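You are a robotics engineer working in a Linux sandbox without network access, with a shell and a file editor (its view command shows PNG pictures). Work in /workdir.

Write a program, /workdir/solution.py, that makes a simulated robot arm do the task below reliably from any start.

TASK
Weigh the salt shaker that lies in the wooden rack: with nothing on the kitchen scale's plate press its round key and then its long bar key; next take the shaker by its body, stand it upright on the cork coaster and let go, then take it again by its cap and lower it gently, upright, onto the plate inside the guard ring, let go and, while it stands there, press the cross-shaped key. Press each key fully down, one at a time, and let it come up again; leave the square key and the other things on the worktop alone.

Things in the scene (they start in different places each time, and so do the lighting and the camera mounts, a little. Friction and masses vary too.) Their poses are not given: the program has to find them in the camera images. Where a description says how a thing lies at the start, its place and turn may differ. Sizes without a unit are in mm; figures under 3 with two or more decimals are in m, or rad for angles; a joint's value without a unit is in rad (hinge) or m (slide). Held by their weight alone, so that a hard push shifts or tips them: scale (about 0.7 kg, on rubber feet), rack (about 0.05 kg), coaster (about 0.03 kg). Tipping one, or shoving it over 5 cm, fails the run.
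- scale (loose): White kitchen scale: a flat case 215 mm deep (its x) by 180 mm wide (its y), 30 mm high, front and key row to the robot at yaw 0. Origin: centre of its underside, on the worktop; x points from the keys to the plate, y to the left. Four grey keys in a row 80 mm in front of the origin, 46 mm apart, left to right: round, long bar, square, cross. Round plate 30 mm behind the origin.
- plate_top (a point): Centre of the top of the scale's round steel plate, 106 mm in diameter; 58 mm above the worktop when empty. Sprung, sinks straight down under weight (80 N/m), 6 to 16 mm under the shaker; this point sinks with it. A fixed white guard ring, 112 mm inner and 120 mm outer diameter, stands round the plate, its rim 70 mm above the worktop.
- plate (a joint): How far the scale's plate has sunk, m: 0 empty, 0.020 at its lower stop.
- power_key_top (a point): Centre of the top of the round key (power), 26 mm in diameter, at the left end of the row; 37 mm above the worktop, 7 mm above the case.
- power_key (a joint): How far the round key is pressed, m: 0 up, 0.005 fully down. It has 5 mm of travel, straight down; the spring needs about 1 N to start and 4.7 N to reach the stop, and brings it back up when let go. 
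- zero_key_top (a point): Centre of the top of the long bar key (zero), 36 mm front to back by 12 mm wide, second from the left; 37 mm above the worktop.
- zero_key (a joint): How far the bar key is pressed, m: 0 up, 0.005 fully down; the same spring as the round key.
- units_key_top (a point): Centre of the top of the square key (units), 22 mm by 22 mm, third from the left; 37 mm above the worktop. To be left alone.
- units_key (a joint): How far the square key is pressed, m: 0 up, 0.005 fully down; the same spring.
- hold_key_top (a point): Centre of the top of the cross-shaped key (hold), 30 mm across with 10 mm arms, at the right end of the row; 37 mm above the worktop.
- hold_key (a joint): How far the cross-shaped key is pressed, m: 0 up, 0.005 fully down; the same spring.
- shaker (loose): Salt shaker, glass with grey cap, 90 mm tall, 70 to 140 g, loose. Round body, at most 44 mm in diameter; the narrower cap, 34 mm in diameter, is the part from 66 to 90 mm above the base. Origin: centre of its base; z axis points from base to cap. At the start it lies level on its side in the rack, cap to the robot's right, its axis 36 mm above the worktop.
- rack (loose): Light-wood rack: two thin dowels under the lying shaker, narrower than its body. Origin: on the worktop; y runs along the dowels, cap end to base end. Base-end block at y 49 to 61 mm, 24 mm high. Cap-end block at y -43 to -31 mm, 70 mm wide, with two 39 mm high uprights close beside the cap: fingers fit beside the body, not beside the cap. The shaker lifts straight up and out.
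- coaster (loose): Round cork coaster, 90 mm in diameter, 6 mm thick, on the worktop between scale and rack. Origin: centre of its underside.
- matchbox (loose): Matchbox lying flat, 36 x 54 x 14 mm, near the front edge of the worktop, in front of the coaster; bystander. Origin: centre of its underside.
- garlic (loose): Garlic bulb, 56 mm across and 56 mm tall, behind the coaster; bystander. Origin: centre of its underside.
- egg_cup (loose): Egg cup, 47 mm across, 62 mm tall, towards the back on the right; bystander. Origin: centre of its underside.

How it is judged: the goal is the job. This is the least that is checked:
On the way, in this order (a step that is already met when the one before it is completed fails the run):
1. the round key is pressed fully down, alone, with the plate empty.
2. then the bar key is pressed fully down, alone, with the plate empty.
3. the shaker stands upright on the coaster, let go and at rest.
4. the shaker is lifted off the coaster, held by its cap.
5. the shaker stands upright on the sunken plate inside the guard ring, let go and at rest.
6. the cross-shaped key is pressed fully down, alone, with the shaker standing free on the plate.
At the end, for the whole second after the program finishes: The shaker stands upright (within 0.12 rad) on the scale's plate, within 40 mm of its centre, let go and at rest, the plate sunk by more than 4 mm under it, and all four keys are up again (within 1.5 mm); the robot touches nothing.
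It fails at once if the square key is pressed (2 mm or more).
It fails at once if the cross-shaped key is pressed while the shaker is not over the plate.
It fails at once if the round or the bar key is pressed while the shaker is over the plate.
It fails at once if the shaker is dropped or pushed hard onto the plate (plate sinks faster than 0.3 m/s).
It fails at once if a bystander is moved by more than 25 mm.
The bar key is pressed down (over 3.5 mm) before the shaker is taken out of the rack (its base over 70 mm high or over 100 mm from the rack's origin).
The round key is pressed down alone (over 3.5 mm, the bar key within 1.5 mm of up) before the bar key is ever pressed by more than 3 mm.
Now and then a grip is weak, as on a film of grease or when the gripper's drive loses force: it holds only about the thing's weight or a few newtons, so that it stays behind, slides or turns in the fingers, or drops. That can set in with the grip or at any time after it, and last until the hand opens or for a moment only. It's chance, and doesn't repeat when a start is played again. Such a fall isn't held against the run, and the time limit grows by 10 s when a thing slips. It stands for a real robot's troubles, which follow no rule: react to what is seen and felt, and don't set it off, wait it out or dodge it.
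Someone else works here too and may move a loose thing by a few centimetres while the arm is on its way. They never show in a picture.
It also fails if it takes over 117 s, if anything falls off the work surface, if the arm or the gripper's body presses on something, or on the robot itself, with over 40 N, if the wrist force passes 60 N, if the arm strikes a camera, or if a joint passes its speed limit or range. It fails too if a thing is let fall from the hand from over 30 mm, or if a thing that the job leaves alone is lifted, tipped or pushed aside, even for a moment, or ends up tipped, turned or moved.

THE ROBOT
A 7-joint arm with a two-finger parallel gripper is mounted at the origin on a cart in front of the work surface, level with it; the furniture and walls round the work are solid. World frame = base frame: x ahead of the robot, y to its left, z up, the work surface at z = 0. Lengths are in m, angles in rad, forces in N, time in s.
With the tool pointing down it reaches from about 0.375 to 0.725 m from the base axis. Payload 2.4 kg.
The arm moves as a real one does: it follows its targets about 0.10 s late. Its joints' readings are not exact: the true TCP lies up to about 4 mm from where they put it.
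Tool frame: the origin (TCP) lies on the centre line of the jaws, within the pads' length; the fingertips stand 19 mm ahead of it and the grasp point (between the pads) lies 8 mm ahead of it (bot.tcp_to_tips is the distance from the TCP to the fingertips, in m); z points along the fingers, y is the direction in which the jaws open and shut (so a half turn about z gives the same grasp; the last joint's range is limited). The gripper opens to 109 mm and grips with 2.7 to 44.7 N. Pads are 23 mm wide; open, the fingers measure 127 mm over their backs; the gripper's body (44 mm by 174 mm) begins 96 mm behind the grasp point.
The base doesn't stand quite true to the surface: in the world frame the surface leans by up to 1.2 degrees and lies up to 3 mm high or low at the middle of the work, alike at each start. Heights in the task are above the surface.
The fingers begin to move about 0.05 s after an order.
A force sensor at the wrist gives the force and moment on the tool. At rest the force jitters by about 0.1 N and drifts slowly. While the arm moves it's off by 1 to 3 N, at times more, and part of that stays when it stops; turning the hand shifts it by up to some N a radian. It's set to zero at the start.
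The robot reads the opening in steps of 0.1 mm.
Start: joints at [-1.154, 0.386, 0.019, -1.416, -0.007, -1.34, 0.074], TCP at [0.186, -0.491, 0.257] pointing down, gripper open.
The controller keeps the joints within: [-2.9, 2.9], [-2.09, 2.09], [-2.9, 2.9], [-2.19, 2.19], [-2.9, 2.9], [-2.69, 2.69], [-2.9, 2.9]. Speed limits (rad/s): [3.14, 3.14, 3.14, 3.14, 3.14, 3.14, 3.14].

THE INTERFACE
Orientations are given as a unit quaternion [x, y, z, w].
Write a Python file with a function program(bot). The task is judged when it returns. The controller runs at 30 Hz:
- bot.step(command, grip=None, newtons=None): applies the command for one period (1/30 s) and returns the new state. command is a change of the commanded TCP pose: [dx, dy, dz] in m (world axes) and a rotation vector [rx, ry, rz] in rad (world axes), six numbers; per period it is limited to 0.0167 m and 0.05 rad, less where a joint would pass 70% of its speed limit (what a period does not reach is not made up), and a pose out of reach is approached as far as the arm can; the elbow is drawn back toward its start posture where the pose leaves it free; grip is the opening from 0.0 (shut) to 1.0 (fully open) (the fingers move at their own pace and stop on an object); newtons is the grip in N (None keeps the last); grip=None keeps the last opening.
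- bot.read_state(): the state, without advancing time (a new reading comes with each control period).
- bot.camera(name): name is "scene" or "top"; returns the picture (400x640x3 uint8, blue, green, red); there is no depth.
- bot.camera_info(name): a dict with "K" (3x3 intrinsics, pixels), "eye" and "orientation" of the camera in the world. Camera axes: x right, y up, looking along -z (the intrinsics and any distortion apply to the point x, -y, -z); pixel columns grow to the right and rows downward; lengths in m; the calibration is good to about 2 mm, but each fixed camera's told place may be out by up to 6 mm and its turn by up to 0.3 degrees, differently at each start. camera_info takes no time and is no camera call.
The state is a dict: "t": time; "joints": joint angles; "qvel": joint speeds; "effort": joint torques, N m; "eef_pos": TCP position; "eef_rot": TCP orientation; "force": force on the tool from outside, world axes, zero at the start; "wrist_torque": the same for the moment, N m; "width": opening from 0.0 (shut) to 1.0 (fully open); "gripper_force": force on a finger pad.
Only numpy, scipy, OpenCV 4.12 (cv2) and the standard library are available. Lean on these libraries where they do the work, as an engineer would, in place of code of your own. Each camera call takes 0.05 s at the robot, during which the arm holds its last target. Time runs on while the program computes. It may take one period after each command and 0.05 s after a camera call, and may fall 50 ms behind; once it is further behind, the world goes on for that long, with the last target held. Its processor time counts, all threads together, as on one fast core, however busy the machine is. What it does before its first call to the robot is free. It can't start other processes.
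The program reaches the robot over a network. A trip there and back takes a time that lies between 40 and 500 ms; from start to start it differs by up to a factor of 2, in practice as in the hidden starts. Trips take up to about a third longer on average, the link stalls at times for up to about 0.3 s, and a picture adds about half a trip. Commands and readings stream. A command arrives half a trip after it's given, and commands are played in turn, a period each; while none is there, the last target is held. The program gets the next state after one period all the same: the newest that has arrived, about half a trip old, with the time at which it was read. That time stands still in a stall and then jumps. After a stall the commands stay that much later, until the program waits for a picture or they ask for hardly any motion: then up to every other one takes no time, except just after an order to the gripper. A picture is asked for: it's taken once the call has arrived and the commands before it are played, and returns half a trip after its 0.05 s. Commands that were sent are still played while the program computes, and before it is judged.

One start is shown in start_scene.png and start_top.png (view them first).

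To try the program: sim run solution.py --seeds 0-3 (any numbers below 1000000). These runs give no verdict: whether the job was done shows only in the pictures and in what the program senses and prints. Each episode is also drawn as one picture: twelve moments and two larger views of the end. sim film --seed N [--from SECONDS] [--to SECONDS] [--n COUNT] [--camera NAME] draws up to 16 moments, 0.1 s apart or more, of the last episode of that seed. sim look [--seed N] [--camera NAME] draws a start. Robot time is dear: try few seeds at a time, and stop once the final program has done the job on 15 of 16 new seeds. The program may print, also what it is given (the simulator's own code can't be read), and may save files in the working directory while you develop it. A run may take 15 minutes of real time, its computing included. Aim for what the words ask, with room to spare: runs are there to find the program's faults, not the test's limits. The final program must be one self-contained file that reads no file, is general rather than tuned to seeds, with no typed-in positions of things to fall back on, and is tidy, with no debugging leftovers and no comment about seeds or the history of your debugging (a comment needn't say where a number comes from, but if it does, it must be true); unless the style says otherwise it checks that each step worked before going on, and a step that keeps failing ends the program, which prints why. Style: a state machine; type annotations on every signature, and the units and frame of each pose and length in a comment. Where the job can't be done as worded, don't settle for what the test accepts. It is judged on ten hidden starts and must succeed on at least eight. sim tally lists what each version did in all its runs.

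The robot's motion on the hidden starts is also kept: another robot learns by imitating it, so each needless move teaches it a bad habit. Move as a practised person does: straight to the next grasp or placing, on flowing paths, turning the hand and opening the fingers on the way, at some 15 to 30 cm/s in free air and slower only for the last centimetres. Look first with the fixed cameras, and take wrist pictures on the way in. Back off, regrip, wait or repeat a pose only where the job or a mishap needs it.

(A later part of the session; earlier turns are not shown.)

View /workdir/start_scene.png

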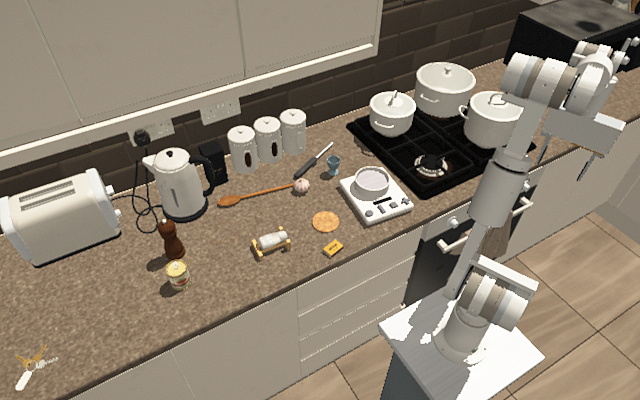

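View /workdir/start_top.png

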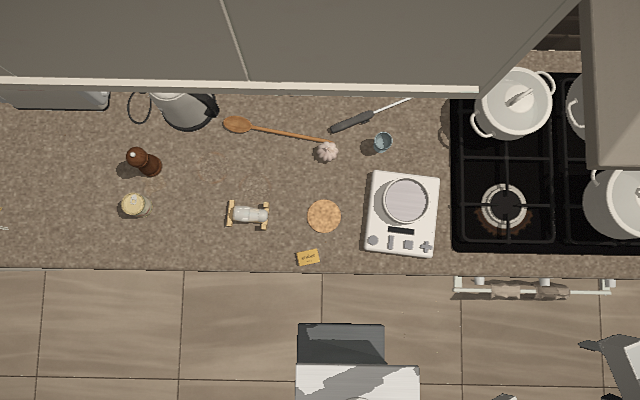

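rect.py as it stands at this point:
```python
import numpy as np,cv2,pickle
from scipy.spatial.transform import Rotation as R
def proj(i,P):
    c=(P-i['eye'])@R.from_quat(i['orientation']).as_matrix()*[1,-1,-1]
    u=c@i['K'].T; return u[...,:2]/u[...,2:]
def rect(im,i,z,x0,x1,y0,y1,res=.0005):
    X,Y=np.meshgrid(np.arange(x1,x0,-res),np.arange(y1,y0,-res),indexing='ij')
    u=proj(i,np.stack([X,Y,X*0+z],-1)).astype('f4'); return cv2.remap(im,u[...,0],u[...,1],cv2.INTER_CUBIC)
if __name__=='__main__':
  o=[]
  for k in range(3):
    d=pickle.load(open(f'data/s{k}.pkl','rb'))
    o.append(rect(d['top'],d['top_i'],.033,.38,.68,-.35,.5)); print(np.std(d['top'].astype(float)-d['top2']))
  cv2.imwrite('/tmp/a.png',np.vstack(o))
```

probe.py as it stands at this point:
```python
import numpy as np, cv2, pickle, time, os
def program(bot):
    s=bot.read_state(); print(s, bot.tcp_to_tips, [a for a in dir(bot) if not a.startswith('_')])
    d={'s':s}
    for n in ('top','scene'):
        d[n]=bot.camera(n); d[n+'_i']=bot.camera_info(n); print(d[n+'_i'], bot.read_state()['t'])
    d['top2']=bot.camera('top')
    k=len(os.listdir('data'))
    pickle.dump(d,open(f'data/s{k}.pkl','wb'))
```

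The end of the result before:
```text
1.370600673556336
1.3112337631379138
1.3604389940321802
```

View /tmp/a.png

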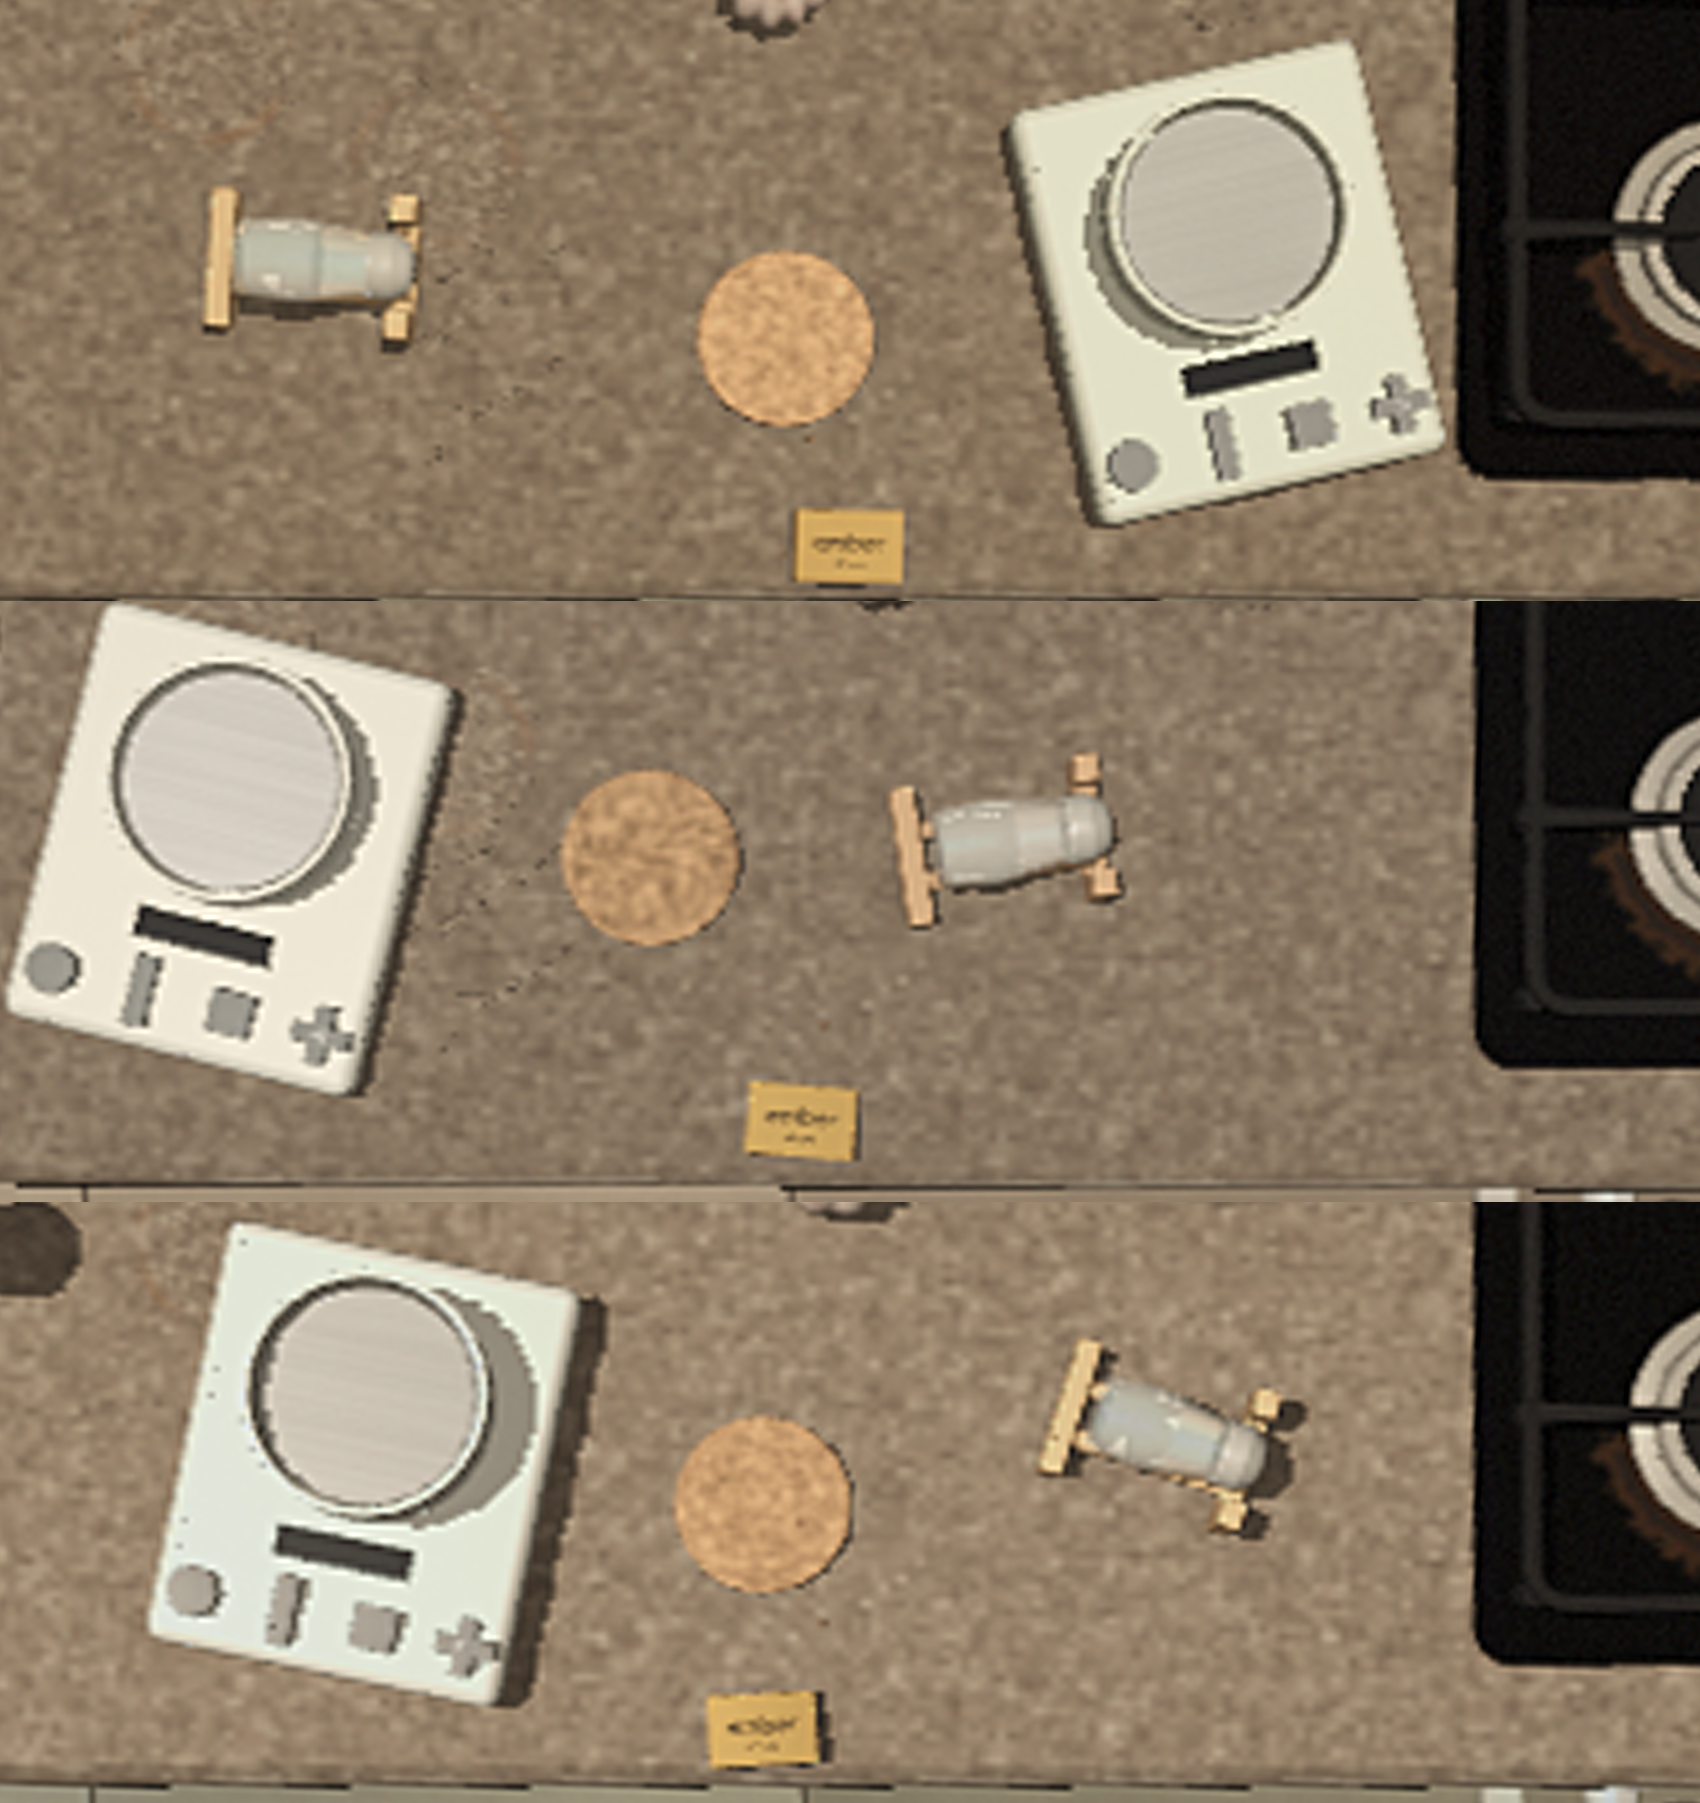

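```bash
cd /workdir; python3 -c "
import cv2,numpy as np,pickle
L,P,a,b=pickle.load(open('data/p2.pkl','rb'))
cv2.imwrite('/tmp/a.png',cv2.resize(np.vstack([np.hstack([P[i+j][c][40:340,150:500] for j in range(3)]) for i in (0,3) for c in (1,2)]),None,fx=1.7,fy=1.7,interpolation=cv2.INTER_CUBIC))
import matplotlib
"

```

View /tmp/a.png

View /workdir/pics/film_4_0.png

```text
Traceback (most recent call last):
  File "<string>", line 5, in <module>
    import matplotlib
ModuleNotFoundError: No module named 'matplotlib'
```

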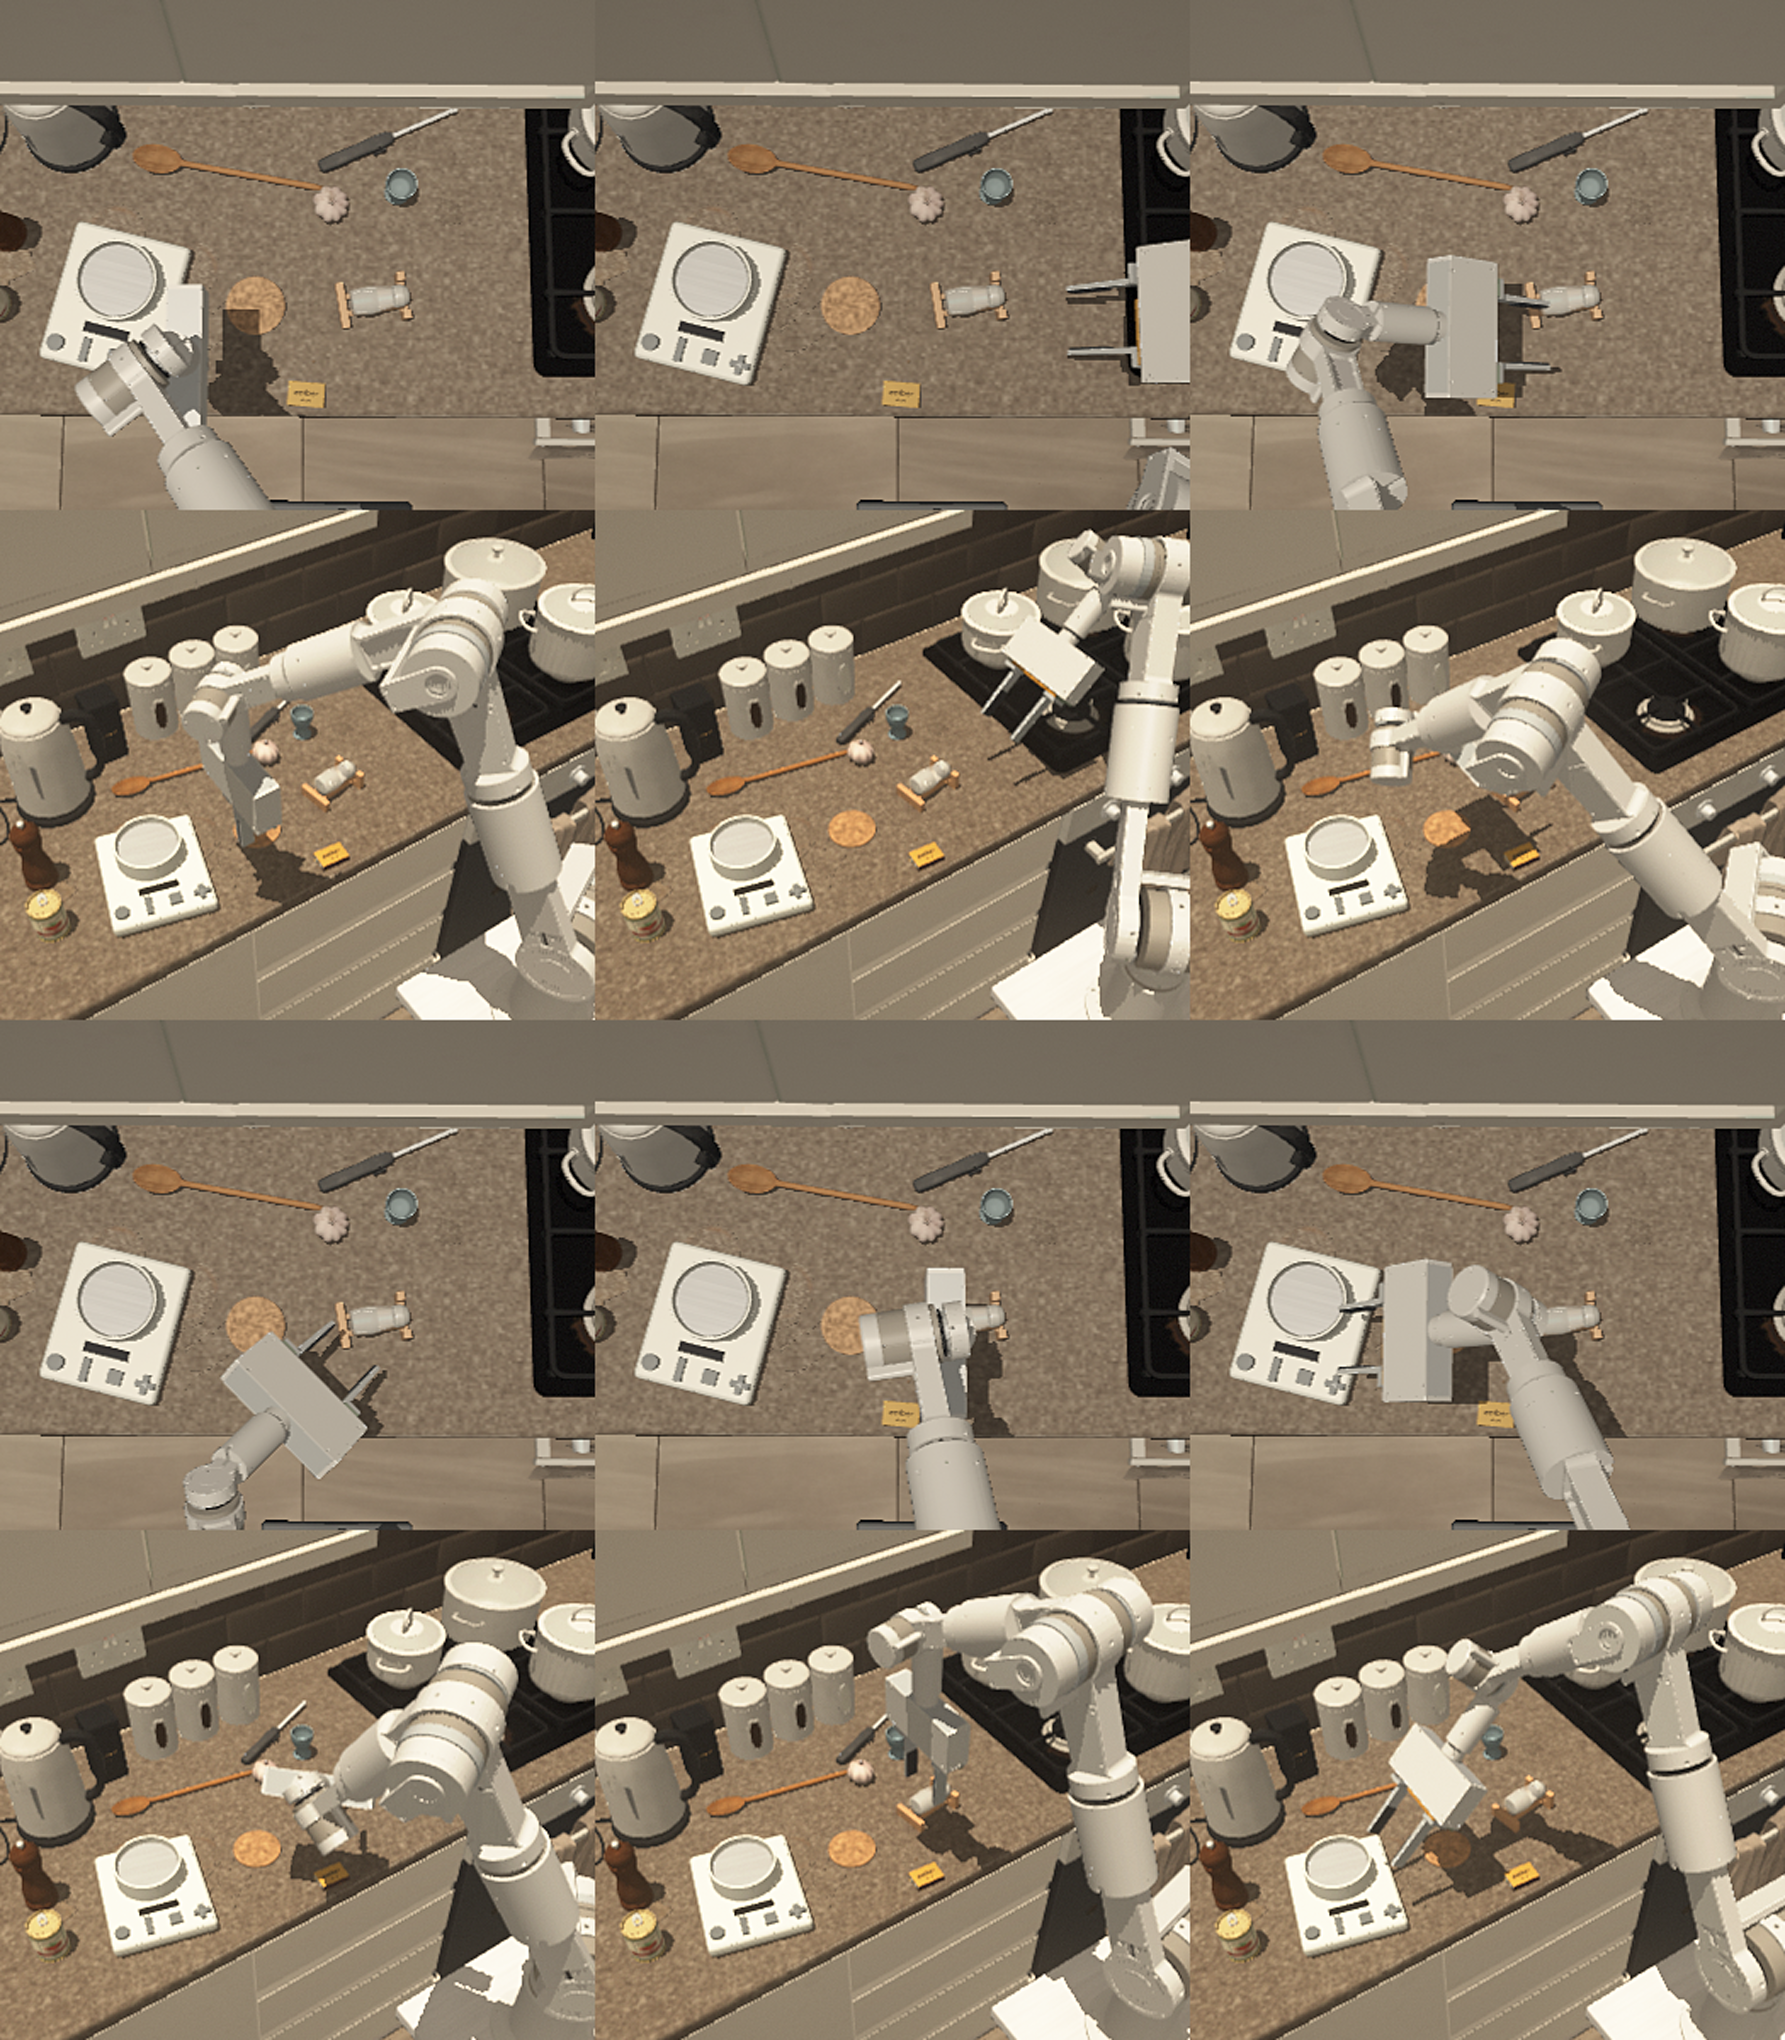

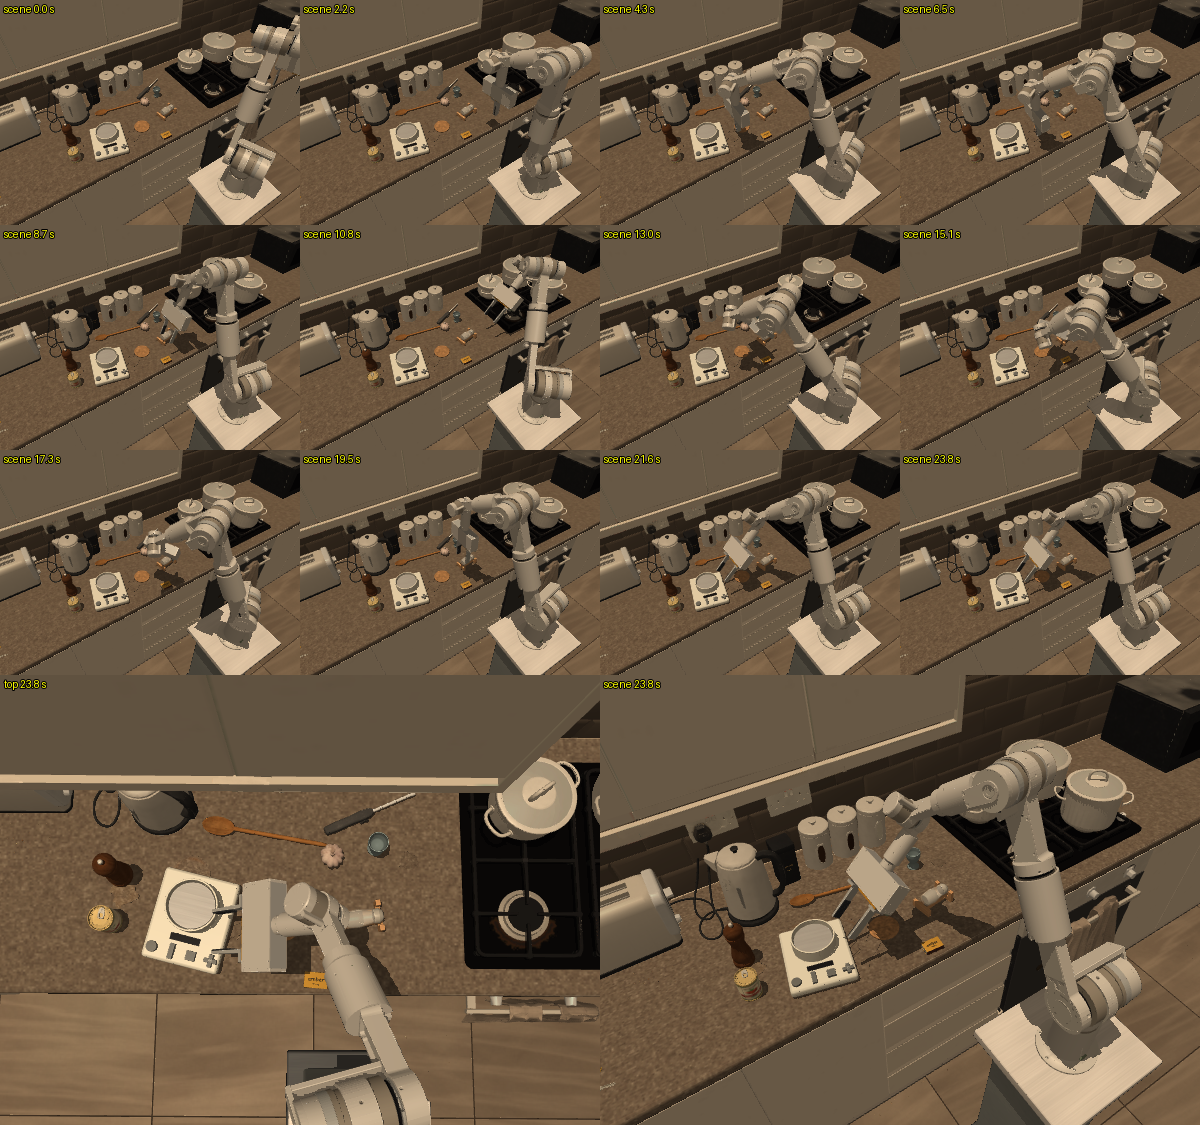

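```bash
cd /workdir; cat > kin.py <<'E'
import numpy as np,pickle
from scipy.spatial.transform import Rotation as R
from scipy.optimize import least_squares
np.set_printoptions(precision=4,suppress=True,linewidth=160)
L,P,a,b=pickle.load(open('data/p2.pkl','rb'))
q=np.array([s['joints'] for s in L]);p=np.array([s['eef_pos'] for s in L]);r=R.from_quat([s['eef_rot'] for s in L])
import itertools
def fk(q,ax,off,Rt):
    M=R.identity(len(q));x=np.zeros((len(q),3))
    for i in range(7):
        x=x+M.apply(off[i]); M=M*R.from_rotvec(q[:,i:i+1]*ax[i])
    return x+M.apply(off[7]),M*Rt
best=[]
for sg in itertools.product([1,-1],repeat=7):
    ax=np.array([[0,0,1],[0,1,0]]*4)[:7]*np.array(sg)[:,None]
    _,M=fk(q[::10],ax,np.zeros((8,3)),R.identity()); d=M.inv()*r[::10]; best.append(((d*d.mean().inv()).magnitude().mean(),sg,d.mean().as_rotvec()))
best.sort(key=lambda x:x[0]);print(best[:3])
ax=np.array([[0,0,1],[0,1,0]]*4)[:7]*np.array(best[0][1])[:,None];Rt=R.from_rotvec(best[0][2])
f=lambda v:np.r_[(fk(q,ax,v.reshape(8,3),Rt)[0]-p).ravel(),v*1e-3]
o=least_squares(f,np.zeros(24));print(o.x.reshape(8,3),np.abs(o.fun[:-24]).max())
for s in L[105:205:3]: print(round(s['t'],3),s['cp'],s['eef_pos']-s['cp'],s['force'])
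for s in L[0:70:2]: print(round(s['t'],3),s['width'],s['force'],s['gripper_force'])
E
python3 kin.py
```

```text
[(np.float64(2.6445517836863884e-16), (1, 1, 1, -1, 1, -1, 1), array([ 0.    , -0.    ,  3.1416])), (np.float64(0.2983115321210817), (1, 1, -1, -1, 1, -1, 1), array([ 0.0776, -0.128 ,  2.9998])), (np.float64(0.30821075570738715), (1, 1, 1, 1, -1, -1, -1), array([2.9012, 0.1064, 0.0744]))]
[[ 0.      0.      0.1129]
 [ 0.      0.0318  0.1129]
 [-0.      0.0318  0.2338]
 [ 0.     -0.0316  0.2338]
 [-0.     -0.0316  0.178 ]
 [ 0.     -0.018   0.178 ]
 [-0.     -0.018   0.1598]
 [-0.     -0.      0.1598]] 1.565573898298922e-08
3.442 [0.46 0.25 0.13] [-0.0055 -0.0118  0.0039] [0.4266 0.0152 0.1369]
3.558 [0.46 0.25 0.13] [-0.0018 -0.0049  0.0022] [ 0.7155 -0.4223 -0.308 ]
3.667 [0.46 0.25 0.13] [-0.0004 -0.0021  0.0014] [ 0.5479 -0.128  -0.4346]
3.758 [0.46 0.25 0.13] [-0.     -0.002   0.0013] [ 0.4305 -0.2769 -0.3012]
4.45 [0.46   0.25   0.1298] [ 0.     -0.0019  0.0014] [ 0.4498 -0.0958 -0.246 ]
4.558 [0.46   0.25   0.1293] [ 0.     -0.0019  0.0019] [ 0.5699 -0.0378 -0.2798]
4.642 [0.46   0.25   0.1284] [ 0.0001 -0.0019  0.0027] [ 0.5888 -0.3358 -0.1234]
4.75 [0.46   0.25   0.1273] [ 0.0001 -0.0018  0.0035] [ 0.4284 -0.4669  0.1264]
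4.833 [0.46   0.25   0.1258] [ 0.0001 -0.0018  0.0043] [ 0.3819 -0.2801 -0.1497]
4.95 [0.46   0.25   0.1242] [ 0.     -0.0018  0.0048] [ 0.5706  0.0065 -0.2223]
5.042 [0.46   0.25   0.1223] [ 0.0001 -0.0017  0.0055] [ 0.2823 -0.5389 -0.1682]
5.15 [0.46   0.25   0.1203] [ 0.0004 -0.0016  0.0061] [ 0.0041 -0.3152 -0.2679]
5.258 [0.46   0.25   0.1182] [ 0.0008 -0.0013  0.0068] [ 0.4645 -0.4733  0.2016]
5.342 [0.46   0.25   0.1159] [ 0.0012 -0.0011  0.0077] [ 0.621  -0.129   0.1421]
5.45 [0.46   0.25   0.1136] [ 0.0009 -0.0013  0.0077] [ 0.397  -0.2479  0.2017]
5.542 [0.46   0.25   0.1112] [ 0.0006 -0.0015  0.0078] [ 0.6002 -0.3359 -0.0717]
5.658 [0.46   0.25   0.1088] [ 0.0003 -0.0016  0.0074] [ 0.7606 -0.0881 -0.0017]
5.742 [0.46   0.25   0.1064] [ 0.0002 -0.0017  0.0077] [ 0.8921 -0.2801  0.3246]
5.858 [0.46   0.25   0.1041] [ 0.0001 -0.0017  0.0072] [ 0.6618 -0.0051  0.0164]
5.95 [0.46   0.25   0.1018] [ 0.0001 -0.0018  0.0073] [ 0.9514 -0.2797  0.0558]
6.05 [0.46   0.25   0.0997] [ 0.0001 -0.0018  0.007 ] [ 0.4396 -0.1544  0.1081]
6.158 [0.46   0.25   0.0977] [ 0.0001 -0.0018  0.0066] [0.4499 0.0335 0.0186]
6.258 [0.46   0.25   0.0958] [ 0.0001 -0.0018  0.0062] [ 0.3629 -0.2874 -0.0634]
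6.35 [0.46   0.25   0.0942] [ 0.     -0.0018  0.0059] [ 0.5561 -0.0075  0.2724]
6.442 [0.46   0.25   0.0927] [ 0.     -0.0018  0.0055] [ 0.3848 -0.0051 -0.1349]
6.55 [0.46   0.25   0.0916] [ 0.     -0.0018  0.0048] [ 0.3025 -0.3684 -0.0001]
6.642 [0.46   0.25   0.0907] [ 0.     -0.0018  0.0042] [ 0.6059 -0.2284  0.1957]
6.75 [0.46   0.25   0.0902] [ 0.     -0.0018  0.0033] [0.6426 0.0853 0.2387]
6.85 [0.46 0.25 0.09] [ 0.     -0.0018  0.0024] [ 0.7012 -0.0889  0.1096]
6.95 [0.46 0.25 0.09] [ 0.     -0.0018  0.0017] [0.3097 0.0975 0.2275]
7.042 [0.46 0.25 0.09] [-0.0001 -0.0019  0.0013] [0.4098 0.0704 0.0667]
7.142 [0.46 0.25 0.09] [-0.0003 -0.0021  0.001 ] [0.4524 0.0098 0.2478]
7.25 [0.4601 0.2492 0.0901] [-0.0008 -0.0014  0.0007] [ 0.3851  0.0209 -0.2596]
7.358 [0.4608 0.2449 0.0906] [-0.0018  0.0026 -0.0001] [ 0.5275 -0.2223 -0.1716]
0.0 0.9997979797979798 [0. 0. 0.] 0.0
0.017 0.9997979797979798 [0.1432 0.0224 0.0168] 0.0
0.092 0.9997979797979798 [-0.1072 -0.1166  0.1559] 0.0
0.15 0.9951606978879706 [-0.0096  0.0916 -0.1154] 0.0
0.225 0.9265289256198348 [-0.1633 -0.1296 -0.1222] 0.0
0.267 0.8755188246097337 [-0.237  -0.4804 -0.1291] 0.0
0.35 0.766078971533517 [-0.2106  0.3257  0.3596] 0.0
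0.425 0.6649862258953168 [-0.5512 -0.2727  0.0378] 0.0
0.492 0.5750229568411386 [ 0.1515  0.2316 -0.2102] 0.0
0.558 0.48505968778696057 [-0.8805 -1.6236 -0.5275] 0.0
0.633 0.38396694214876037 [-0.3945  0.2153 -0.3947] 0.0
0.683 0.31626262626262625 [-1.0455 -0.0248  0.0864] 0.0
0.767 0.20404040404040405 [-1.1839 -0.4922  0.7744] 0.0
0.817 0.13633608815426998 [-0.9979 -0.4393  0.311 ] 0.0
0.892 0.04080808080808081 [-0.3247 -0.6992 -0.6994] 0.0
0.95 0.012056932966023875 [-0.3903 -0.9171 -0.3833] 0.0
1.017 0.0046372819100091835 [ 0.3789 -0.2715 -0.2285] 0.0
1.092 0.0046372819100091835 [-0.1954 -0.1245  0.0181] 0.0
1.142 0.0046372819100091835 [ 0.1241  0.1847 -0.0187] 0.0
1.217 0.0046372819100091835 [ 0.7053  0.0543 -0.6628] 0.0
1.275 0.0046372819100091835 [-0.401  -0.3027  0.0662] 0.0
1.35 0.0046372819100091835 [-0.2797  0.2467 -1.0251] 0.0
1.425 0.0046372819100091835 [ 0.162  -0.3223 -1.0408] 0.0
1.492 0.0046372819100091835 [0.3525 0.2263 0.018 ] 0.0
1.558 0.0046372819100091835 [-0.6425  0.1933  0.0421] 0.0
1.625 0.0046372819100091835 [0.183  0.4509 0.8148] 0.0
1.683 0.0046372819100091835 [-0.2416 -0.2161 -0.2677] 0.0
1.767 0.0046372819100091835 [-0.1495  0.7791 -0.6796] 0.0
1.833 0.0046372819100091835 [ 0.0924  0.0435 -0.1767] 0.0
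1.892 0.0046372819100091835 [1.0852 0.0017 0.1888] 0.0
1.958 0.0046372819100091835 [ 0.9315 -0.9003 -0.5836] 0.0
2.033 0.0046372819100091835 [1.052  0.2706 0.1525] 0.0
2.092 0.0046372819100091835 [ 0.3048 -0.0244 -0.2756] 0.0
2.158 0.0046372819100091835 [-0.2412  0.1181 -0.1941] 0.0
2.225 0.0046372819100091835 [-0.2593 -0.284   0.0757] 0.0
```

```bash
cd /workdir; cat > vis.py <<'E'
from __future__ import annotations

from dataclasses import dataclass, replace
from enum import Enum, auto
from typing import Any, Callable, Optional, Sequence

import cv2
import numpy as np
from scipy.ndimage import convolve1d
from scipy.spatial.transform import Rotation, Slerp

Array = np.ndarray
UP = np.array([0.0, 0.0, 1.0])

def about_z(a): return Rotation.from_rotvec([0,0,a])
E
cat > t0.py <<'E'
from rect import *
from scipy.optimize import minimize
def patch(d,c,x,y,a,z,w,h,res=.00025):
    X,Y=np.meshgrid(np.arange(w,-w,-res),np.arange(h,-h,-res),indexing='ij')
    P=np.stack([x+X*np.cos(a)-Y*np.sin(a),y+X*np.sin(a)+Y*np.cos(a),X*0+z],-1)
    u=proj(d[c+'_i'],P).astype('f4'); return cv2.remap(d[c],u[...,0],u[...,1],cv2.INTER_CUBIC)
D=[pickle.load(open(f'data/s{k}.pkl','rb')) for k in range(3)]
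W=lambda u,v:(.68-v*.0005,.5-u*.0005)
o=[];o2=[]
for d,(b,t),(k1,k4) in zip(D,[((236,258),(416,265)),((932,248),(1114,225)),((1093,203),(1266,265))],[((1132,465),(1399,404)),((52,367),(322,436)),((193,389),(467,446))]):
    b=np.array(W(*b));t=np.array(W(*t));c=(b+t)/2;v=b-t;print(np.linalg.norm(v))
    o.append(patch(d,'top',*c,np.arctan2(v[1],v[0])-np.pi/2,.036,.05,.075))
    b=np.array(W(*k1));t=np.array(W(*k4));c=(b+t)/2;v=b-t;print(np.linalg.norm(v));a=np.arctan2(v[1],v[0])-np.pi/2
    o2.append(patch(d,'top',*(c+.08*np.array([np.cos(a),np.sin(a)])),a,.031,.125,.1))
m=np.mean(o,0).astype('u1');m2=np.mean(o2,0).astype('u1')
a=np.zeros((1000,1400,3),'u1');a[:400,:600]=m[:400,:600];a[400:800,:600]=(m[:400,:600]//2+m[:400,:600][::-1]//2);a[:,600:]=m2[:1000,:800]
cv2.imwrite('/tmp/a.png',a)
E
python3 t0.py
```

View /tmp/a.png

```text
0.09006802984411286
0.1369397677813132
0.09172377009259924
0.13933861632727662
0.09188715905935932
0.1399330196915653
```

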